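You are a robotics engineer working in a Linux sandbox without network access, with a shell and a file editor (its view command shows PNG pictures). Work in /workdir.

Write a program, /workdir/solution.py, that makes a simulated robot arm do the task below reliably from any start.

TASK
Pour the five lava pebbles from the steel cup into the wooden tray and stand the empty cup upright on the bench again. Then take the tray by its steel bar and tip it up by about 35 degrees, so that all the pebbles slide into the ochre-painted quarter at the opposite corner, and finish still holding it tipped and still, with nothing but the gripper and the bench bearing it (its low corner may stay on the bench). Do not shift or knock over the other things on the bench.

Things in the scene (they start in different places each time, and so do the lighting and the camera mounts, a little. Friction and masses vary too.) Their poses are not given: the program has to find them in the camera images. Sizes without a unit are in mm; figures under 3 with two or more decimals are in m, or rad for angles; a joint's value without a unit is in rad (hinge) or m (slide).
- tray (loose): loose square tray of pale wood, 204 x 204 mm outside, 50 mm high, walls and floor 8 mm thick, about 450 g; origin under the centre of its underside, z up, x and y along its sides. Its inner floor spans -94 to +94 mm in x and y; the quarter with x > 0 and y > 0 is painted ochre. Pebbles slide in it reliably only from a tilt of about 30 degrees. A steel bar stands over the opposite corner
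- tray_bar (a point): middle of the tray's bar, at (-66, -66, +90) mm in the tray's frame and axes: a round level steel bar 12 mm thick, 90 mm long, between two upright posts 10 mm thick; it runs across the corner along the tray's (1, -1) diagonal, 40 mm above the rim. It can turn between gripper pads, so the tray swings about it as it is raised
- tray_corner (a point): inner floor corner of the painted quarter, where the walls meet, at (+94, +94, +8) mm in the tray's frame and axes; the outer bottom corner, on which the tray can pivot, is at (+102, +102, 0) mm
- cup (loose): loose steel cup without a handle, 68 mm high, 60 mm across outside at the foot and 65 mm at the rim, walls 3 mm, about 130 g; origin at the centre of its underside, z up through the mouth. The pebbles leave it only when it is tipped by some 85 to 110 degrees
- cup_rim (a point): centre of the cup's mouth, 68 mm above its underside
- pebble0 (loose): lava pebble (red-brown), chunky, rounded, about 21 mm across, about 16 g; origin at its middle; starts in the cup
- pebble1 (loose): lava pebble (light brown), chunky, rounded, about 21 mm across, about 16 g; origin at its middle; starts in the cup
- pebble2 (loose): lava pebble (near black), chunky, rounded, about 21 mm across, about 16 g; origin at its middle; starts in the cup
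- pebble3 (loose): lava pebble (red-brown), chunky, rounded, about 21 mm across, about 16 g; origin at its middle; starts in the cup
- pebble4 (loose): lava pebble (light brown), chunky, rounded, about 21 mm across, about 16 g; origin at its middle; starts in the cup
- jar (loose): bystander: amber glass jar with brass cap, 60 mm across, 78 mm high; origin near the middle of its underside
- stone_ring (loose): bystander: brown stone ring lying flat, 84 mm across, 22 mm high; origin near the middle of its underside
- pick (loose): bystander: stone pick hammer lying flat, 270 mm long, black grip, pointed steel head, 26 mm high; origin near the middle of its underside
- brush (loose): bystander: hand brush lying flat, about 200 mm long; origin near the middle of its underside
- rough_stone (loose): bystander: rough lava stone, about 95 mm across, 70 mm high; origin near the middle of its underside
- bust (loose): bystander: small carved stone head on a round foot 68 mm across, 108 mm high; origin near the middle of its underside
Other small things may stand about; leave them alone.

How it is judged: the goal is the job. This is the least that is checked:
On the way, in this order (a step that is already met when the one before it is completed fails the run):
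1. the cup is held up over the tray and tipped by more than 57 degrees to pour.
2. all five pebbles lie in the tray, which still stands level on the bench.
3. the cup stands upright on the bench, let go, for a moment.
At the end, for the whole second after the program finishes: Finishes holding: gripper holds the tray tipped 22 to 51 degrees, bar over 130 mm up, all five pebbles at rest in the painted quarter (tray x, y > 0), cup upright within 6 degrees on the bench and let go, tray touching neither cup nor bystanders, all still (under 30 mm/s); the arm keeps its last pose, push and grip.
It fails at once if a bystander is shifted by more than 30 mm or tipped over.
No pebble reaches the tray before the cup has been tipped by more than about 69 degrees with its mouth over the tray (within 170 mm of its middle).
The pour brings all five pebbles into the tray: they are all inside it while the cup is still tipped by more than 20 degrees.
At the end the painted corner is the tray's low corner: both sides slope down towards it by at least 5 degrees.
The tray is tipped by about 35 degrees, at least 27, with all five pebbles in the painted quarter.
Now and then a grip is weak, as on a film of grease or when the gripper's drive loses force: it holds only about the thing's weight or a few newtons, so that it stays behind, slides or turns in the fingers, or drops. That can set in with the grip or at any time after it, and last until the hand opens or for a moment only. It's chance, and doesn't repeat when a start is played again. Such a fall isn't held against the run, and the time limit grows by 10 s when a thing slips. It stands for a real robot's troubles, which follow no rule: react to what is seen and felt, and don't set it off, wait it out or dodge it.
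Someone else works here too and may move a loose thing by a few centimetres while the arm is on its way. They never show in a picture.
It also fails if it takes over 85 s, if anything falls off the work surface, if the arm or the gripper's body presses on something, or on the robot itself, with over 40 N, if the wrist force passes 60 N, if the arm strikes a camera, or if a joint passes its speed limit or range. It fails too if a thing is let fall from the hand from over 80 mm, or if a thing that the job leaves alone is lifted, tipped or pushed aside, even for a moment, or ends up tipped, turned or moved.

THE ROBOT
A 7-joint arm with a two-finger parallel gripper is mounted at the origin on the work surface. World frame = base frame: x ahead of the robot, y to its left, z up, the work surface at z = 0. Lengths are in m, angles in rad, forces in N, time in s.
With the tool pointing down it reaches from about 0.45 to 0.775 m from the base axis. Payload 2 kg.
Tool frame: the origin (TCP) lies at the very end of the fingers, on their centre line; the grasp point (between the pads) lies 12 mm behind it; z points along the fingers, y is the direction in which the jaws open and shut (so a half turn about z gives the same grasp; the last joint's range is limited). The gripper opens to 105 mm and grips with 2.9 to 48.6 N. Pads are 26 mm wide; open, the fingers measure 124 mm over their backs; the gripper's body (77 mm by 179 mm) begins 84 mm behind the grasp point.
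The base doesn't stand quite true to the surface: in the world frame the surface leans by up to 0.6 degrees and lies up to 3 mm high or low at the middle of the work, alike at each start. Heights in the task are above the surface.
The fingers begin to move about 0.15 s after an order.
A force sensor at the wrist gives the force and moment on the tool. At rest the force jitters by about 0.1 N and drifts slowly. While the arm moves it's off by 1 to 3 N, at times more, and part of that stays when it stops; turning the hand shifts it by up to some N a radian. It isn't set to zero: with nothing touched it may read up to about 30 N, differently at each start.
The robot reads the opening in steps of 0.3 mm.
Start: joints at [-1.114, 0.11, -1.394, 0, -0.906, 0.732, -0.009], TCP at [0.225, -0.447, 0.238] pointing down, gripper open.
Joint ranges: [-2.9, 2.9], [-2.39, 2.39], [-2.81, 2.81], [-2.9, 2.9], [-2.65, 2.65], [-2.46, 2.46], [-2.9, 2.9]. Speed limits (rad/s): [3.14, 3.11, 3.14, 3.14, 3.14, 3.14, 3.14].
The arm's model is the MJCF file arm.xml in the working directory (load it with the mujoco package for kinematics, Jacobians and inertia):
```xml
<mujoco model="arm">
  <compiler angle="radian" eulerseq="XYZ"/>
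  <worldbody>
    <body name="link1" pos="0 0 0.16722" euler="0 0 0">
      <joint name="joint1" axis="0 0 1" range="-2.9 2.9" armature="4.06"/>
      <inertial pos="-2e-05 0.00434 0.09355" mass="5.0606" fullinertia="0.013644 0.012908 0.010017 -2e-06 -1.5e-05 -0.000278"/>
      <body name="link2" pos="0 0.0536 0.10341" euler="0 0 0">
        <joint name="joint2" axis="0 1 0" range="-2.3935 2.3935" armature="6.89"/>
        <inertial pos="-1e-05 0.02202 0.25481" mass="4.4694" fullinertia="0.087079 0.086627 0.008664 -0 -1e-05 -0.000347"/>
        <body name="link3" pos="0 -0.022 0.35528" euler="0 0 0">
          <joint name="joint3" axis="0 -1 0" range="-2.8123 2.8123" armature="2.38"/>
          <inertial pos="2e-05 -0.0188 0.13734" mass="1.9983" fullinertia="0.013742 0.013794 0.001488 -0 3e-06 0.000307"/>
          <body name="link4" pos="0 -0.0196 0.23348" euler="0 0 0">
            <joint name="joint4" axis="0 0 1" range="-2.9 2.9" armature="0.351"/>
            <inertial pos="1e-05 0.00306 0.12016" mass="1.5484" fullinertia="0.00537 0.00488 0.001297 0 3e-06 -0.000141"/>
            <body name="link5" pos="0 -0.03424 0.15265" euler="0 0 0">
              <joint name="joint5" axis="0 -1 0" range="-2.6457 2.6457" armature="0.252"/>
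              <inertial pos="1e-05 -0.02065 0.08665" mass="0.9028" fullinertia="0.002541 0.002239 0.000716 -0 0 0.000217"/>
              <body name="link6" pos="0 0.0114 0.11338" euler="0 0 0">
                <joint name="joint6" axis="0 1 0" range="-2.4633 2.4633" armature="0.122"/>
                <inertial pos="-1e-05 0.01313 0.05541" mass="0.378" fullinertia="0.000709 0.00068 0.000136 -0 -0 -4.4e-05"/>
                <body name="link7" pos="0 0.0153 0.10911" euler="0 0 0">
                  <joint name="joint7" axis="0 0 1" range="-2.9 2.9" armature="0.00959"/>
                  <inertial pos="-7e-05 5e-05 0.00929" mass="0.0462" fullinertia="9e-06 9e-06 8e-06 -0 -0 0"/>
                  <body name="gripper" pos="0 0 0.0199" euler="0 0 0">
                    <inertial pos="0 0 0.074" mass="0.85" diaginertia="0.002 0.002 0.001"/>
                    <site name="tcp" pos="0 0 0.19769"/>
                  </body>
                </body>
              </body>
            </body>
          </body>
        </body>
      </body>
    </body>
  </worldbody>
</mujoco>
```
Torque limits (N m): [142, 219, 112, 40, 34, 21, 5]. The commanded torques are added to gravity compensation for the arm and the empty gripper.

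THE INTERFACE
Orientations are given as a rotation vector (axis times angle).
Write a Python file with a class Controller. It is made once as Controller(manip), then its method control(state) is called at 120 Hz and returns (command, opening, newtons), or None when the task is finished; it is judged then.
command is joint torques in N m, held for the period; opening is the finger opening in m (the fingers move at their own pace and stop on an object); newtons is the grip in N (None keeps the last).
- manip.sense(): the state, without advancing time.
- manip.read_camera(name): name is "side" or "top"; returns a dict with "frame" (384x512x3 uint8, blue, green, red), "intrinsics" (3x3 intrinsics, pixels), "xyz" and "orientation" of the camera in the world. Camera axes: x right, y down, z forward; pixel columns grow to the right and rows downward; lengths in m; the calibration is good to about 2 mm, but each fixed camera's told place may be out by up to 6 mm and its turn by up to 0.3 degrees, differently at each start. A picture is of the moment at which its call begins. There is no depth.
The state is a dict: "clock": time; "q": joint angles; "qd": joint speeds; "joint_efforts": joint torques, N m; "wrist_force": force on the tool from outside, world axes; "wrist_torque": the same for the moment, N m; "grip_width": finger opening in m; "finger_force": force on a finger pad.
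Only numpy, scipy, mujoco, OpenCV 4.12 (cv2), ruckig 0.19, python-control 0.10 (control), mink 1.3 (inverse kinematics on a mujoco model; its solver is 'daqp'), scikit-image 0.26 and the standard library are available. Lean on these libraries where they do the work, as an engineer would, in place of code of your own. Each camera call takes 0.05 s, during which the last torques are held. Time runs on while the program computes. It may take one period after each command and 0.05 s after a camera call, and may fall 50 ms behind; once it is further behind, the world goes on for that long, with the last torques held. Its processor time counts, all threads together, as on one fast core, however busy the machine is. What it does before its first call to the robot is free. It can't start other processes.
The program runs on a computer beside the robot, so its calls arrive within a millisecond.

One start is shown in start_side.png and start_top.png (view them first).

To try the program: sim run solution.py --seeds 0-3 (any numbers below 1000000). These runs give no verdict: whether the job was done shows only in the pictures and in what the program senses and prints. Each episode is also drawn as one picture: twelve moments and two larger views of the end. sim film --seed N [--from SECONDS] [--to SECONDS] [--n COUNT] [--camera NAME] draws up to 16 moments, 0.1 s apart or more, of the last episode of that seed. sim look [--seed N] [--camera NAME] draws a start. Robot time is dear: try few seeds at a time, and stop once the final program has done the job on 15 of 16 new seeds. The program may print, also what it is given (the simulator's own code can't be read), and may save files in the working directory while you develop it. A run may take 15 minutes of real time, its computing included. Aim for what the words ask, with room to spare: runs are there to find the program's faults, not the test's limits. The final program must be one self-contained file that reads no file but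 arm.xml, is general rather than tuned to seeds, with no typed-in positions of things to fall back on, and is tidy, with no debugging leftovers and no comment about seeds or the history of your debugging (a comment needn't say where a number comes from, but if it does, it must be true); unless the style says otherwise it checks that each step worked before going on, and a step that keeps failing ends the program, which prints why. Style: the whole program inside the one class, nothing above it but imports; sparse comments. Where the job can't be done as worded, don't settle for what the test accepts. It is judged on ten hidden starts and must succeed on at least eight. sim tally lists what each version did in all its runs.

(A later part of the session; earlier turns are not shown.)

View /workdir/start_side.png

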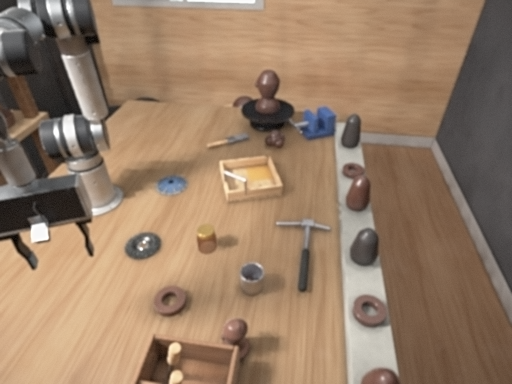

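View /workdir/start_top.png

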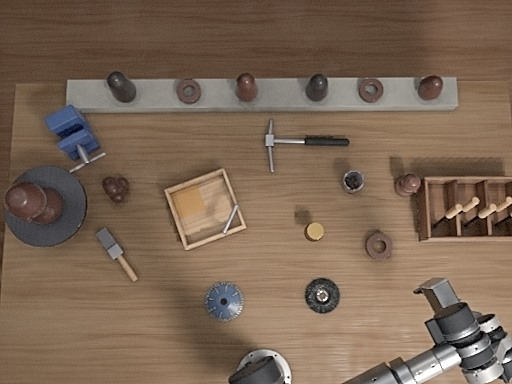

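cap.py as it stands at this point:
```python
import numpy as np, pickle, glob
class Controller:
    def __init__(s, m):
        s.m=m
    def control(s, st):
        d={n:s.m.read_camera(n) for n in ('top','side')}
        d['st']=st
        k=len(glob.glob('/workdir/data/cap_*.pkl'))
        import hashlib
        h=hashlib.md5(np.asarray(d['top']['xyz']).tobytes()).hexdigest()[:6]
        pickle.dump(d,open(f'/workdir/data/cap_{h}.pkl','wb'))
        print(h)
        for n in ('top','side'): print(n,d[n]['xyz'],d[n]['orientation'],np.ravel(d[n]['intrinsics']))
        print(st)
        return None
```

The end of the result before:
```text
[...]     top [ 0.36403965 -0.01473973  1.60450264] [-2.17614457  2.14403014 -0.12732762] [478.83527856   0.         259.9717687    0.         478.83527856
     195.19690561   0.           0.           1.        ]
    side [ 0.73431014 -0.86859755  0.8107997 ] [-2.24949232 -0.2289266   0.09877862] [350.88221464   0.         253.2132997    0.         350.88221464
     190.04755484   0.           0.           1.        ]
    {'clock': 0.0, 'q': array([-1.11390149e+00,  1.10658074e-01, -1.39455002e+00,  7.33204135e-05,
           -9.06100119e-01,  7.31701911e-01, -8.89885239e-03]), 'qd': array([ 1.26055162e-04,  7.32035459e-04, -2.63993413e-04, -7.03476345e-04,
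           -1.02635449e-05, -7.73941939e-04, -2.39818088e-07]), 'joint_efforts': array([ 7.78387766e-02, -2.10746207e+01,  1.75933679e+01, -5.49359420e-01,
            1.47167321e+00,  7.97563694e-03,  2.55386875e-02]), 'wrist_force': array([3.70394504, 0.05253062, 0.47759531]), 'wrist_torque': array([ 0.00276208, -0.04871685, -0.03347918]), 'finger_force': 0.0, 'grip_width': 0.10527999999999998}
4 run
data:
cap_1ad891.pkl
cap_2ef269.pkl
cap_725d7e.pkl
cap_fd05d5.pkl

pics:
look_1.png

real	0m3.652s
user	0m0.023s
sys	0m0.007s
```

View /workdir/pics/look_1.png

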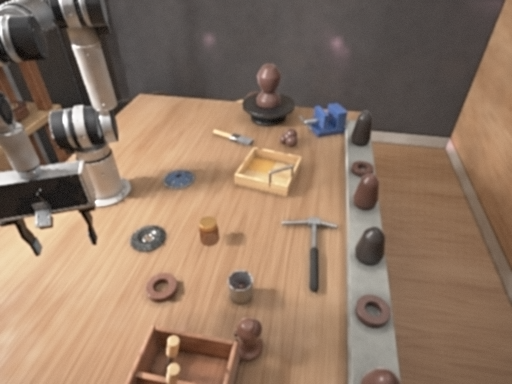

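```bash
cd /workdir; sim run cap.py --seeds 4-23 > cap.log; sim run cap.py --seeds 0-3 >> cap.log; python - <<'E'
import re,os
t=open('cap.log').read()
for s,h in re.findall(r'seed (\d+): ran.*?printed:\s+(\w{6})',t,re.S):
    os.rename(f'data/cap_{h}.pkl',f'data/s{s}.pkl')
import pickle,cv2,numpy as np
for cam,sl in(('top',(slice(90,330),slice(60,460))),('side',(slice(110,370),slice(110,400)))):
  for k in range(2):
    ims=[]
    for s in range(12*k,12*k+12):
        im=pickle.load(open(f'data/s{s}.pkl','rb'))[cam]['frame'][sl].copy()
        im=cv2.resize(im,None,fx=1.5,fy=1.5,interpolation=cv2.INTER_CUBIC)
        cv2.putText(im,str(s),(5,20),0,.7,(255,255,255),2);ims.append(im)
    n=3 if cam=='top' else 4
    cv2.imwrite(f'pics/m_{cam}{k}.png',np.vstack([np.hstack(ims[i:i+n]) for i in range(0,12,n)]))
E
```

View /workdir/pics/m_top0.png

View /workdir/pics/m_top1.png

View /workdir/pics/m_side0.png

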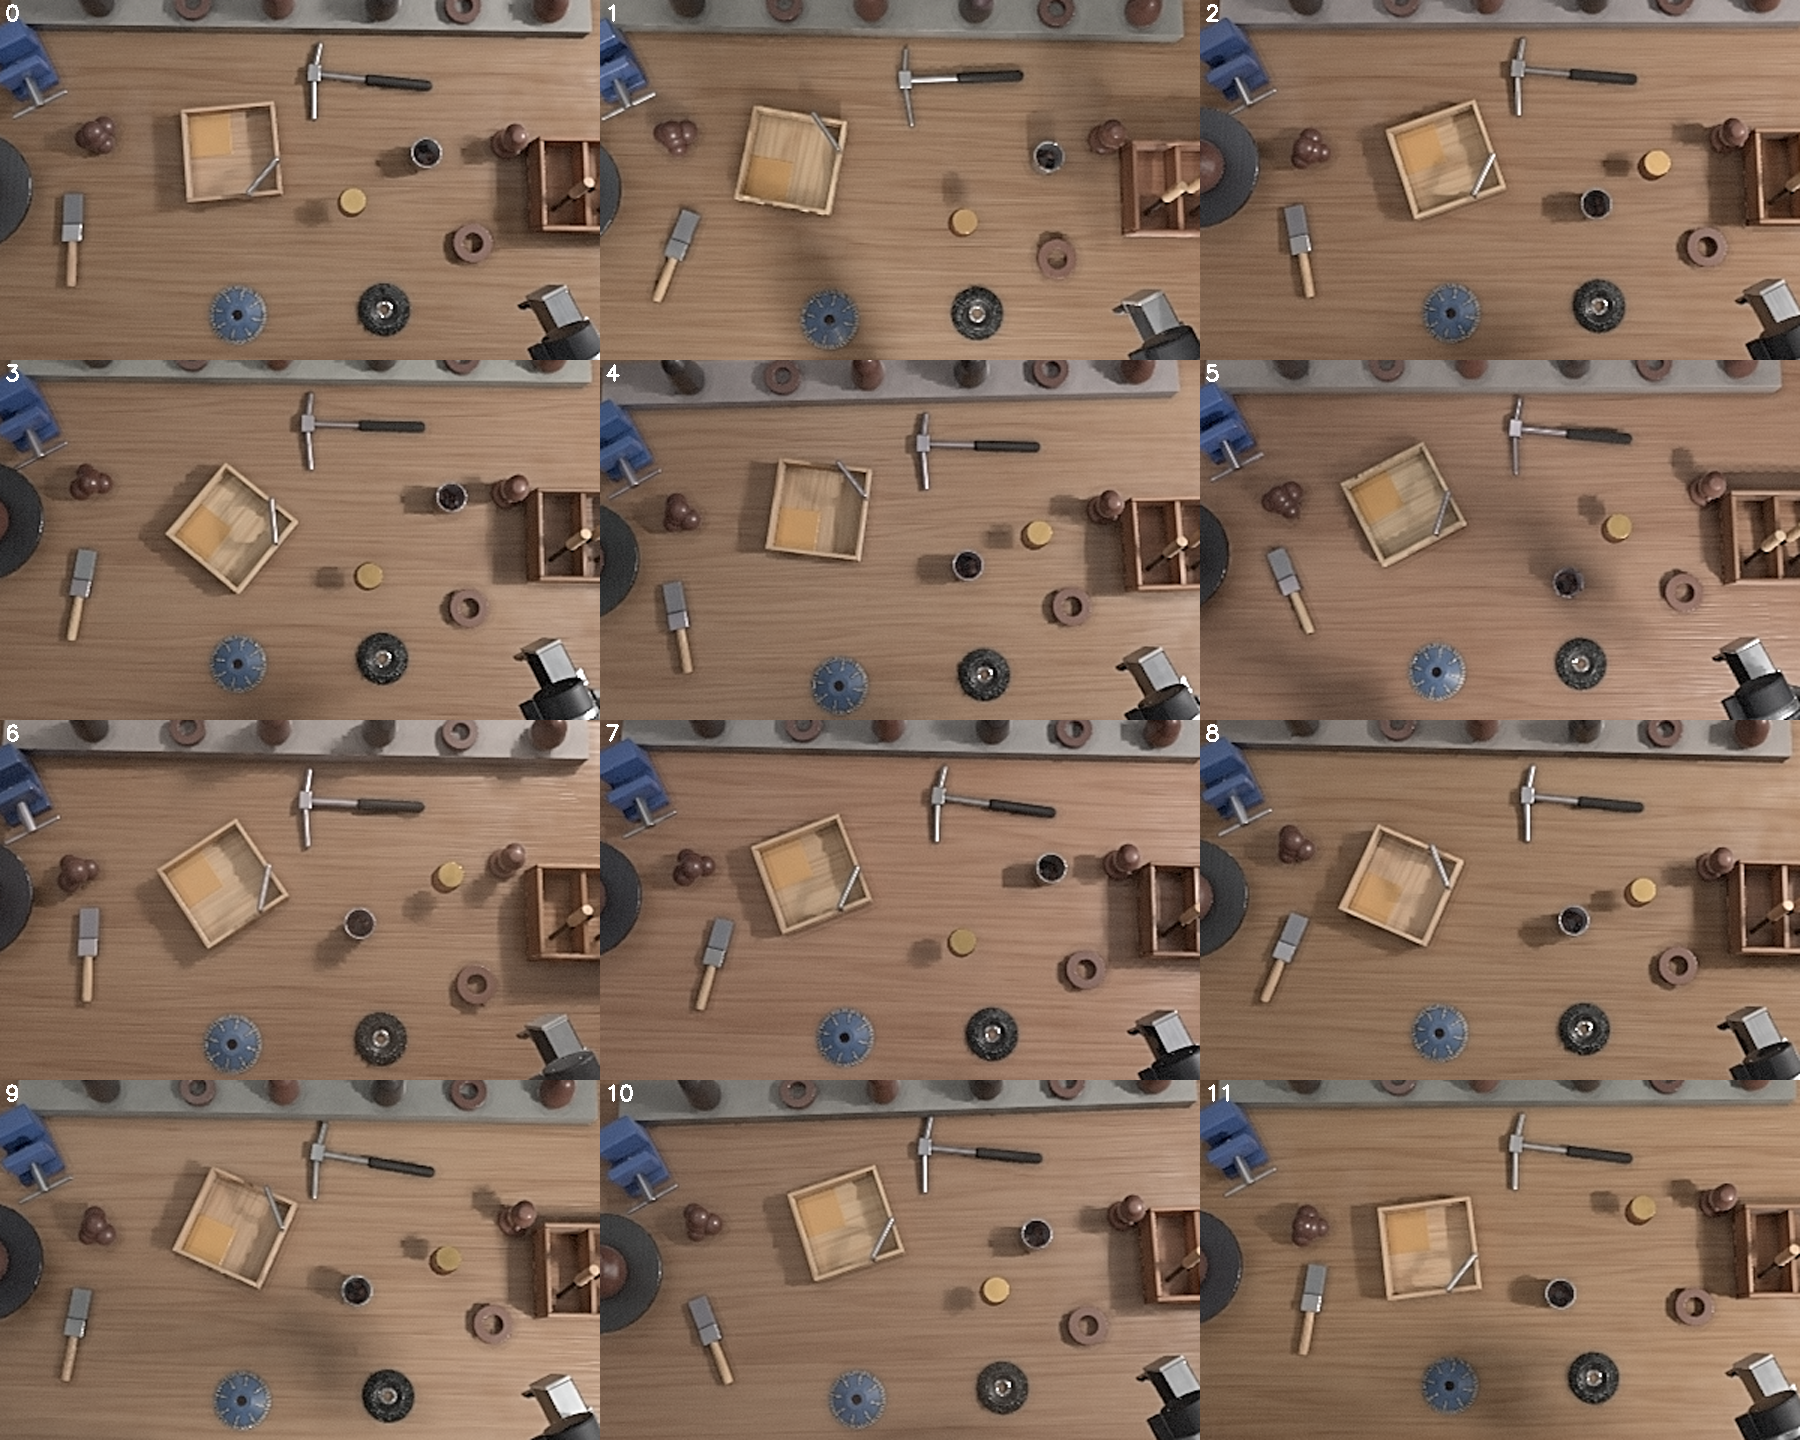

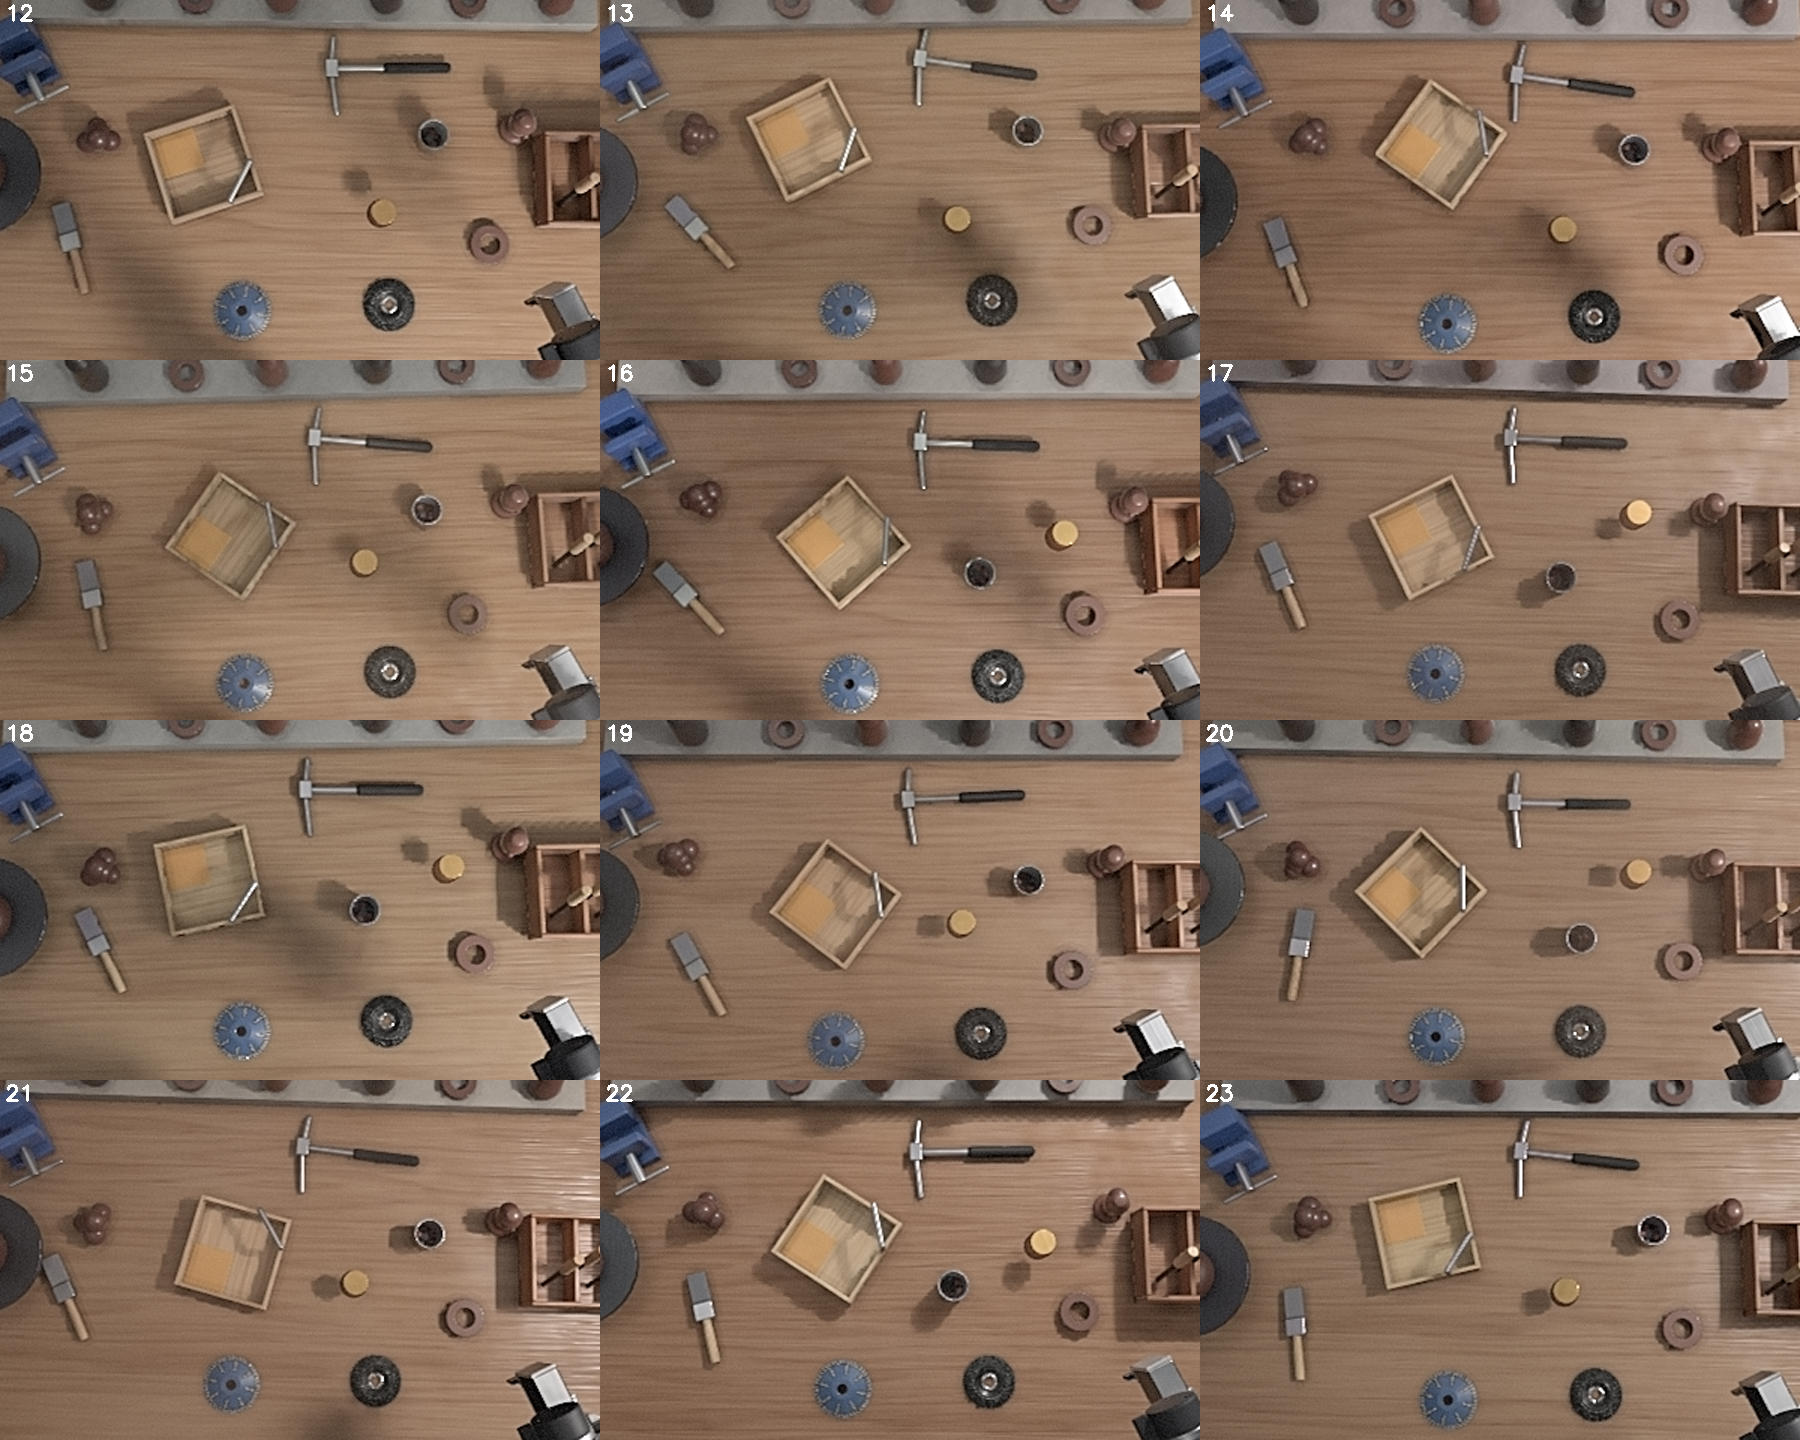

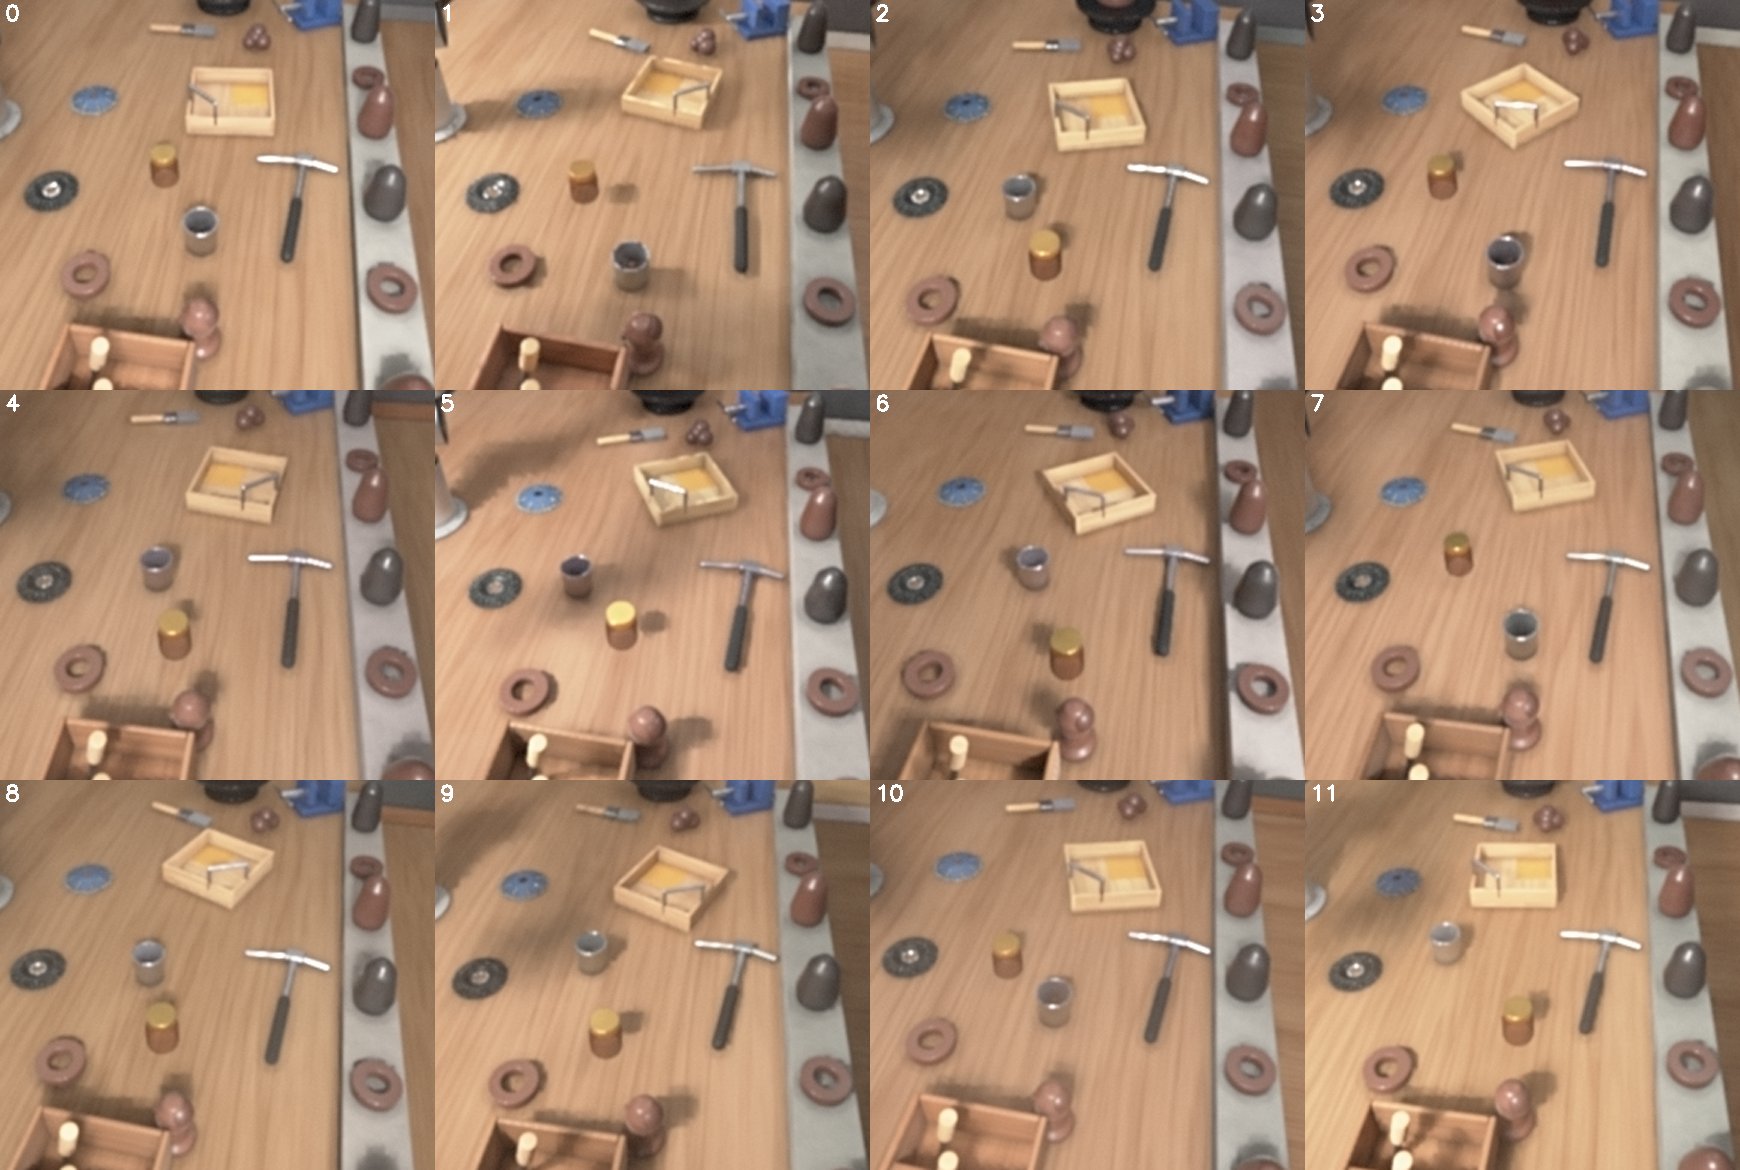

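```bash
cd /workdir; cat > util.py <<'E'
import pickle,cv2,numpy as np
from scipy.spatial.transform import Rotation as Rot
def load(s): return pickle.load(open(f'data/s{s}.pkl','rb'))
def proj(c,P):
    R=Rot.from_rotvec(c['orientation']).as_matrix(); p=(np.asarray(P)-c['xyz'])@R@np.asarray(c['intrinsics']).T
    return p[...,:2]/p[...,2:]
def rect(c,z,x=(0.95,0.1),y=(0.85,-0.75),res=.002):
    X,Y=np.meshgrid(np.arange(x[0],x[1],-res),np.arange(y[0],y[1],-res),indexing='ij')
    uv=proj(c,np.dstack([X,Y,np.full_like(X,z)])).astype('f4')
    return cv2.remap(c['frame'],uv[...,0],uv[...,1],cv2.INTER_CUBIC)
def grid(ims,n):
    ims=list(ims)
    while len(ims)%n: ims.append(np.zeros_like(ims[0]))
    return np.vstack([np.hstack(ims[i:i+n]) for i in range(0,len(ims),n)])
E
python - <<'E'
from util import *
d=load(3)
a=[rect(d[n],0,res=.001) for n in('top','side')]
for im in a:
    for x in np.arange(.2,.95,.1): cv2.line(im,(0,int((.95-x)*1000)),(1600,int((.95-x)*1000)),(255,255,255),1);cv2.putText(im,f'{x:.1f}',(0,int((.95-x)*1000)),0,.6,(255,255,255))
    for y in np.arange(-.7,.85,.1): cv2.line(im,(int((.85-y)*1000),0),(int((.85-y)*1000),900),(255,255,255),1);cv2.putText(im,f'{y:.1f}',(int((.85-y)*1000),15),0,.6,(255,255,255))
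cv2.imwrite('pics/a.png',np.vstack(a))
ims=[]
for s in (3,5,17,21):
    d=load(s)
    for n,sl in(('top',(slice(140,270),slice(150,420))),('side',(slice(135,330),slice(160,340)))):
        im=cv2.resize(d[n]['frame'][sl],None,fx=4 if n=='top' else 8/3,fy=4 if n=='top' else 8/3,interpolation=cv2.INTER_CUBIC)
        ims.append(im)
cv2.imwrite('pics/b.png',np.vstack([np.hstack(ims[i:i+2]) for i in range(0,8,2)]))
E
```

View /workdir/pics/a.png

View /workdir/pics/b.png

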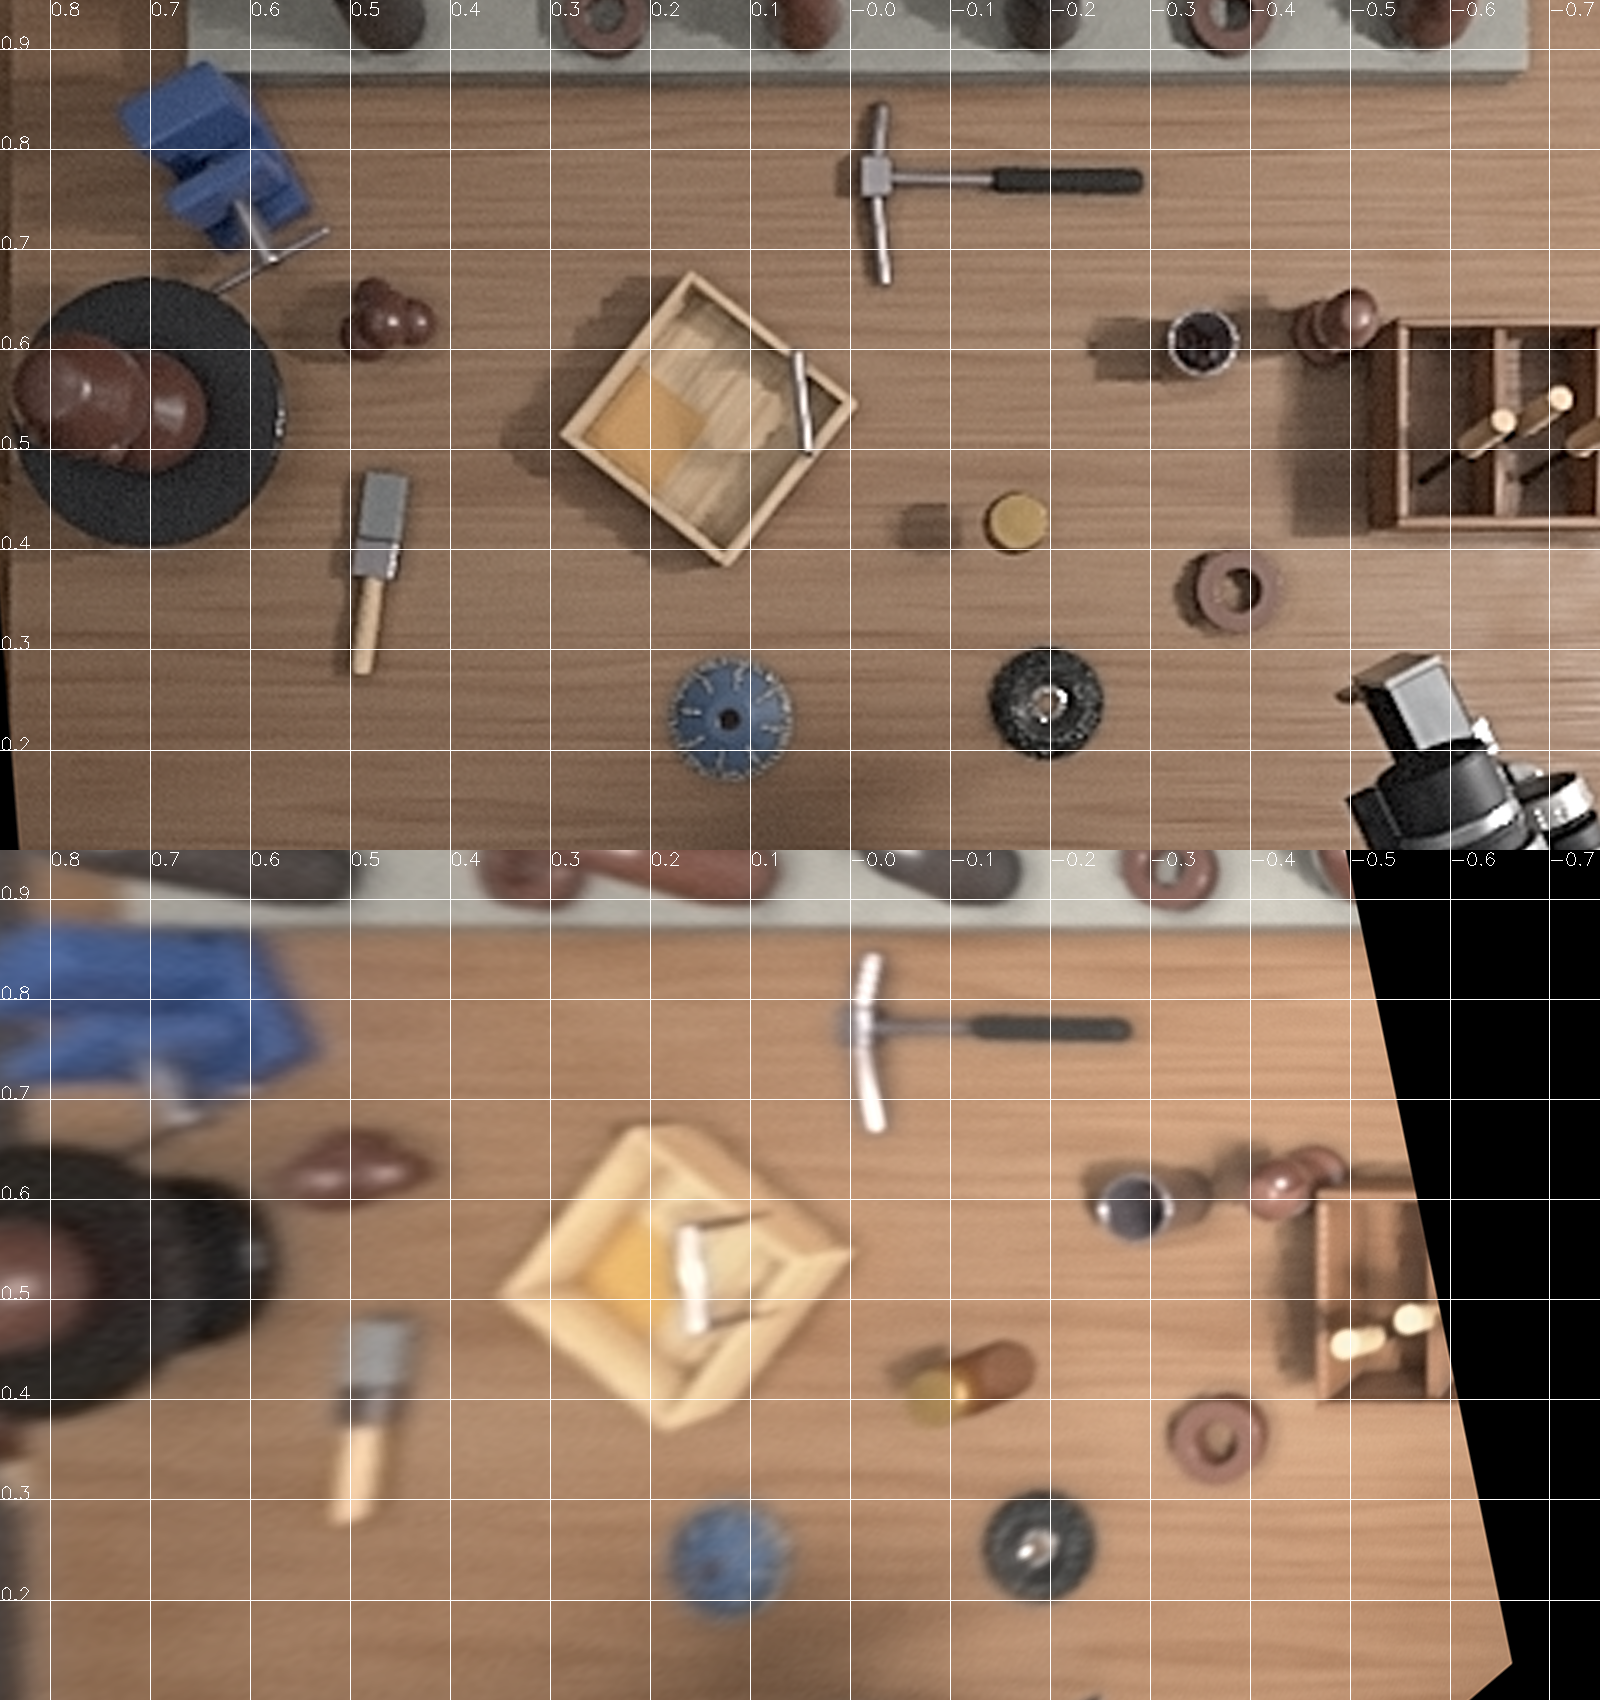

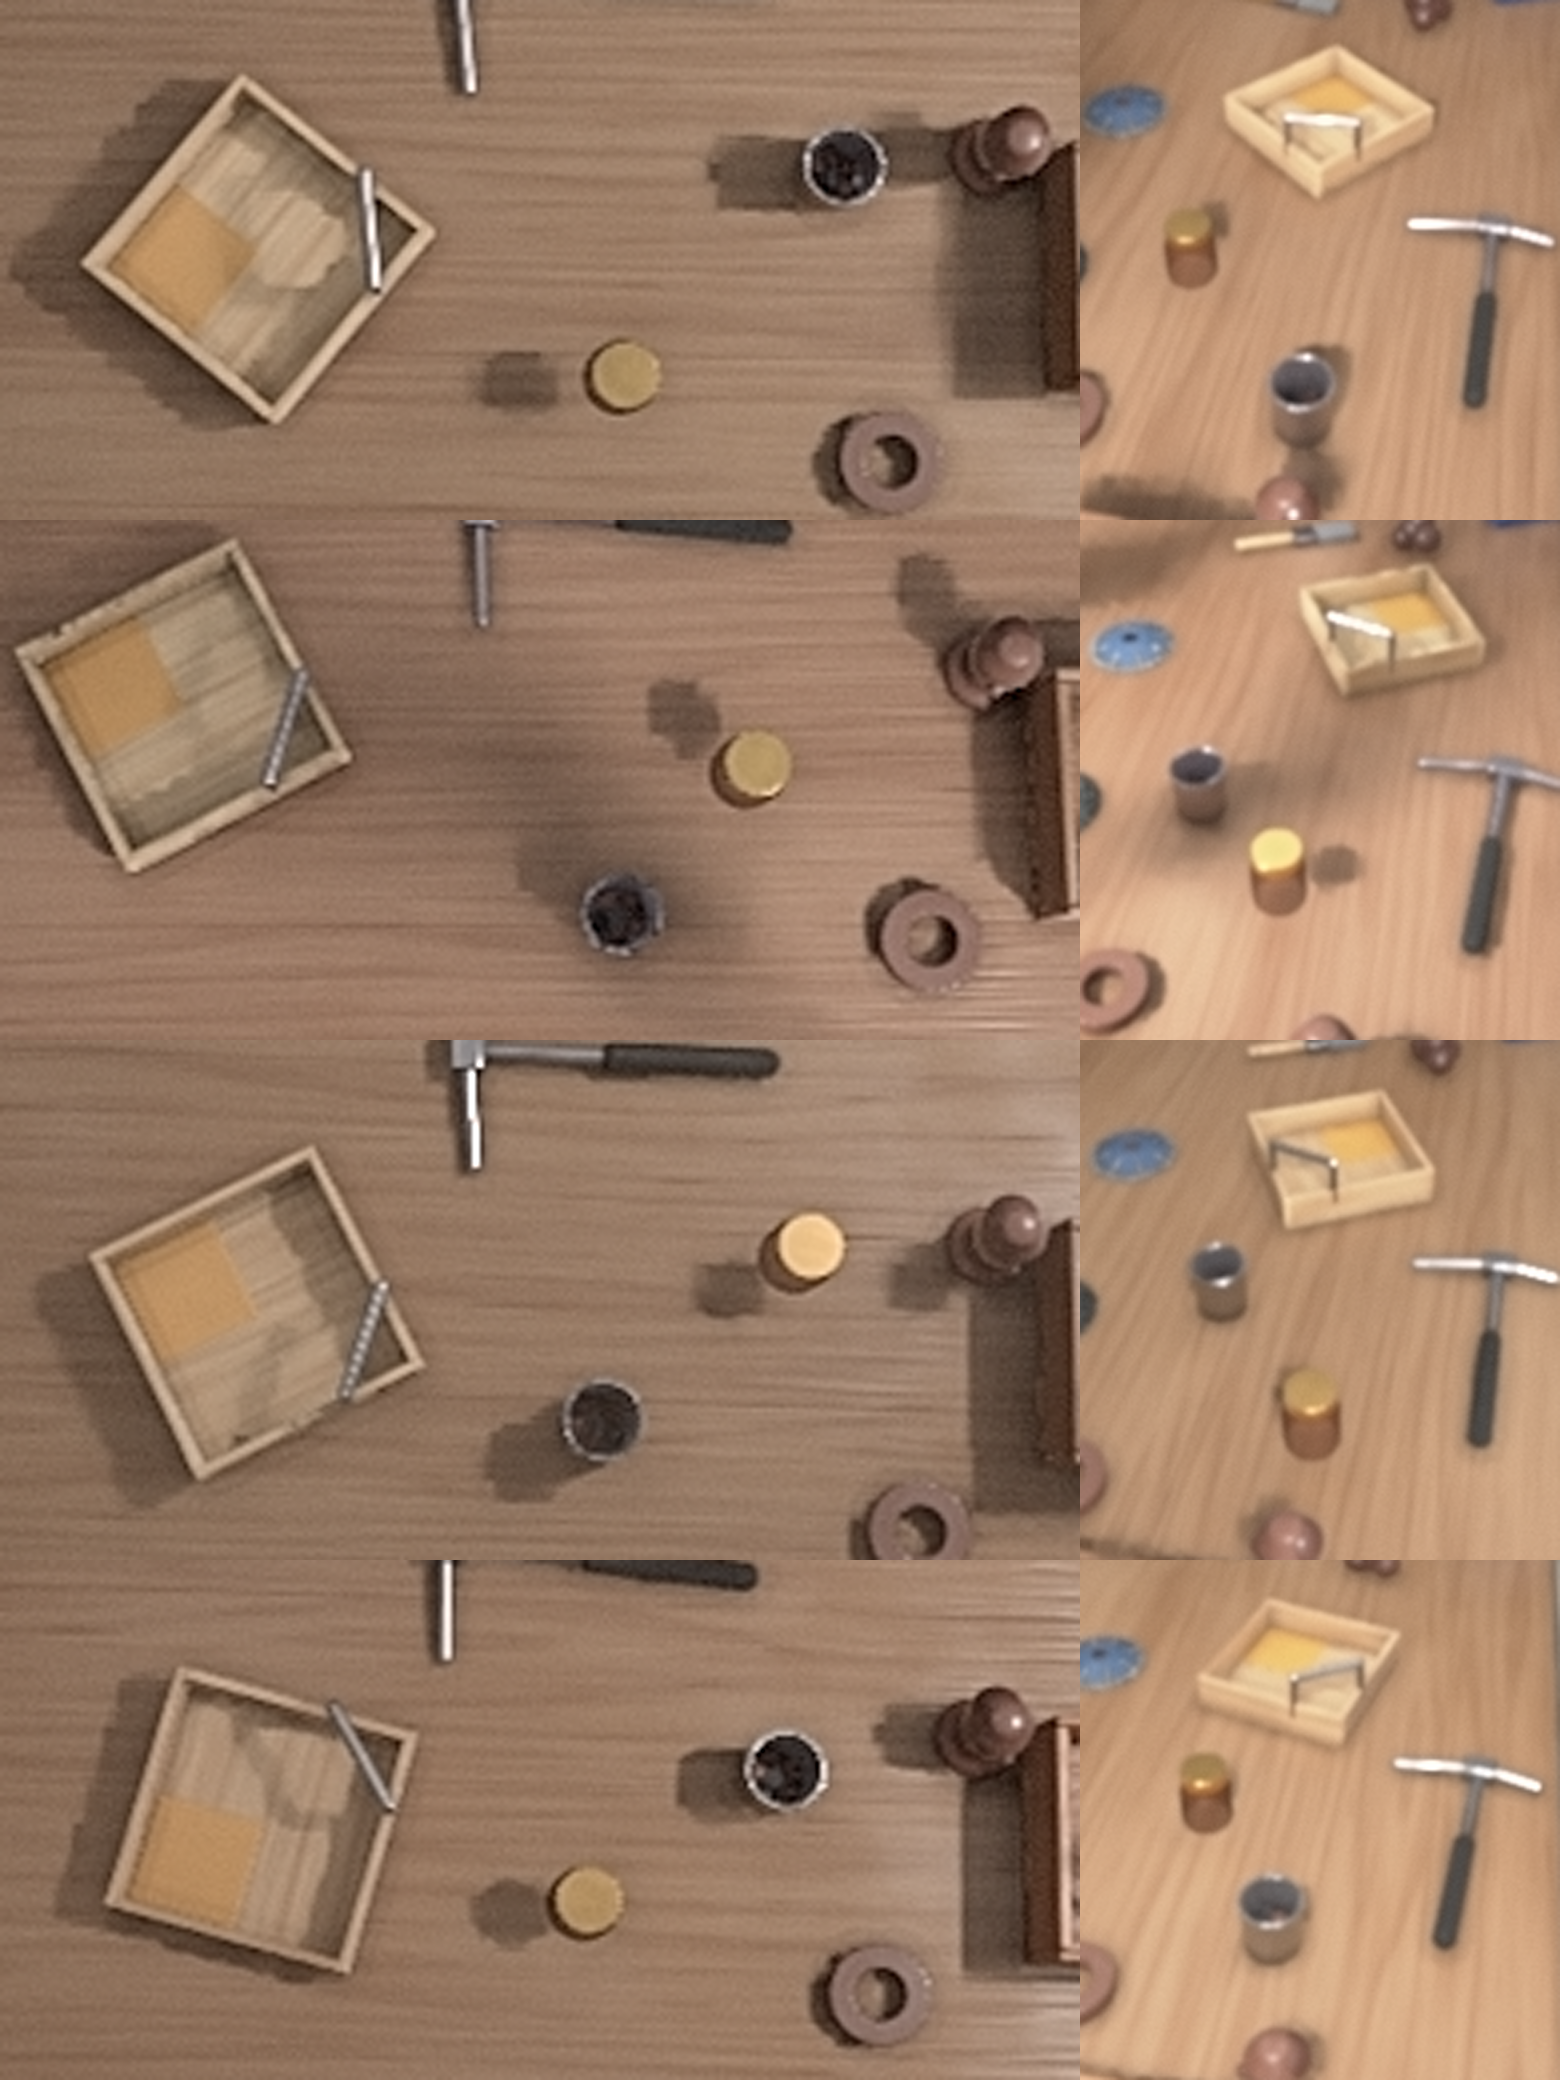

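```bash
cd /workdir; python - <<'E'
from util import *
rows=[]
for s in (3,5,17,21,18):
    d=load(s);r=[]
    for n,sl in(('top',(slice(100,300),slice(130,450))),('side',(slice(135,335),slice(130,360)))):
        f=cv2.GaussianBlur(d[n]['frame'].astype('f4'),(0,0),.8)[sl]+4
        L=np.log(f); w=L[...,2]-L[...,0]; g=L[...,1]-(0.55*L[...,2]+.45*L[...,0])
        print(s,n,np.median(w),np.median(g))
        w=w-np.median(w); g=g-np.median(g)
        r+=[np.clip(128+w*220,0,255),np.clip(128+g*900,0,255)]
    rows.append(np.hstack(r))
cv2.imwrite('pics/a.png',cv2.resize(np.vstack(rows).astype('u1'),None,fx=1.6,fy=1.6))
E
```

View /workdir/pics/a.png

```text
3 top 0.40156674 -0.029575825
3 side 0.47185493 -0.029593945
5 top 0.40507507 -0.048772573
5 side 0.44454002 -0.037544966
17 top 0.39233232 -0.030540705
17 side 0.46313286 -0.019081593
21 top 0.4155631 -0.034968853
21 side 0.46694255 -0.017285824
18 top 0.38913918 -0.010402679
18 side 0.44743347 0.006509304
```

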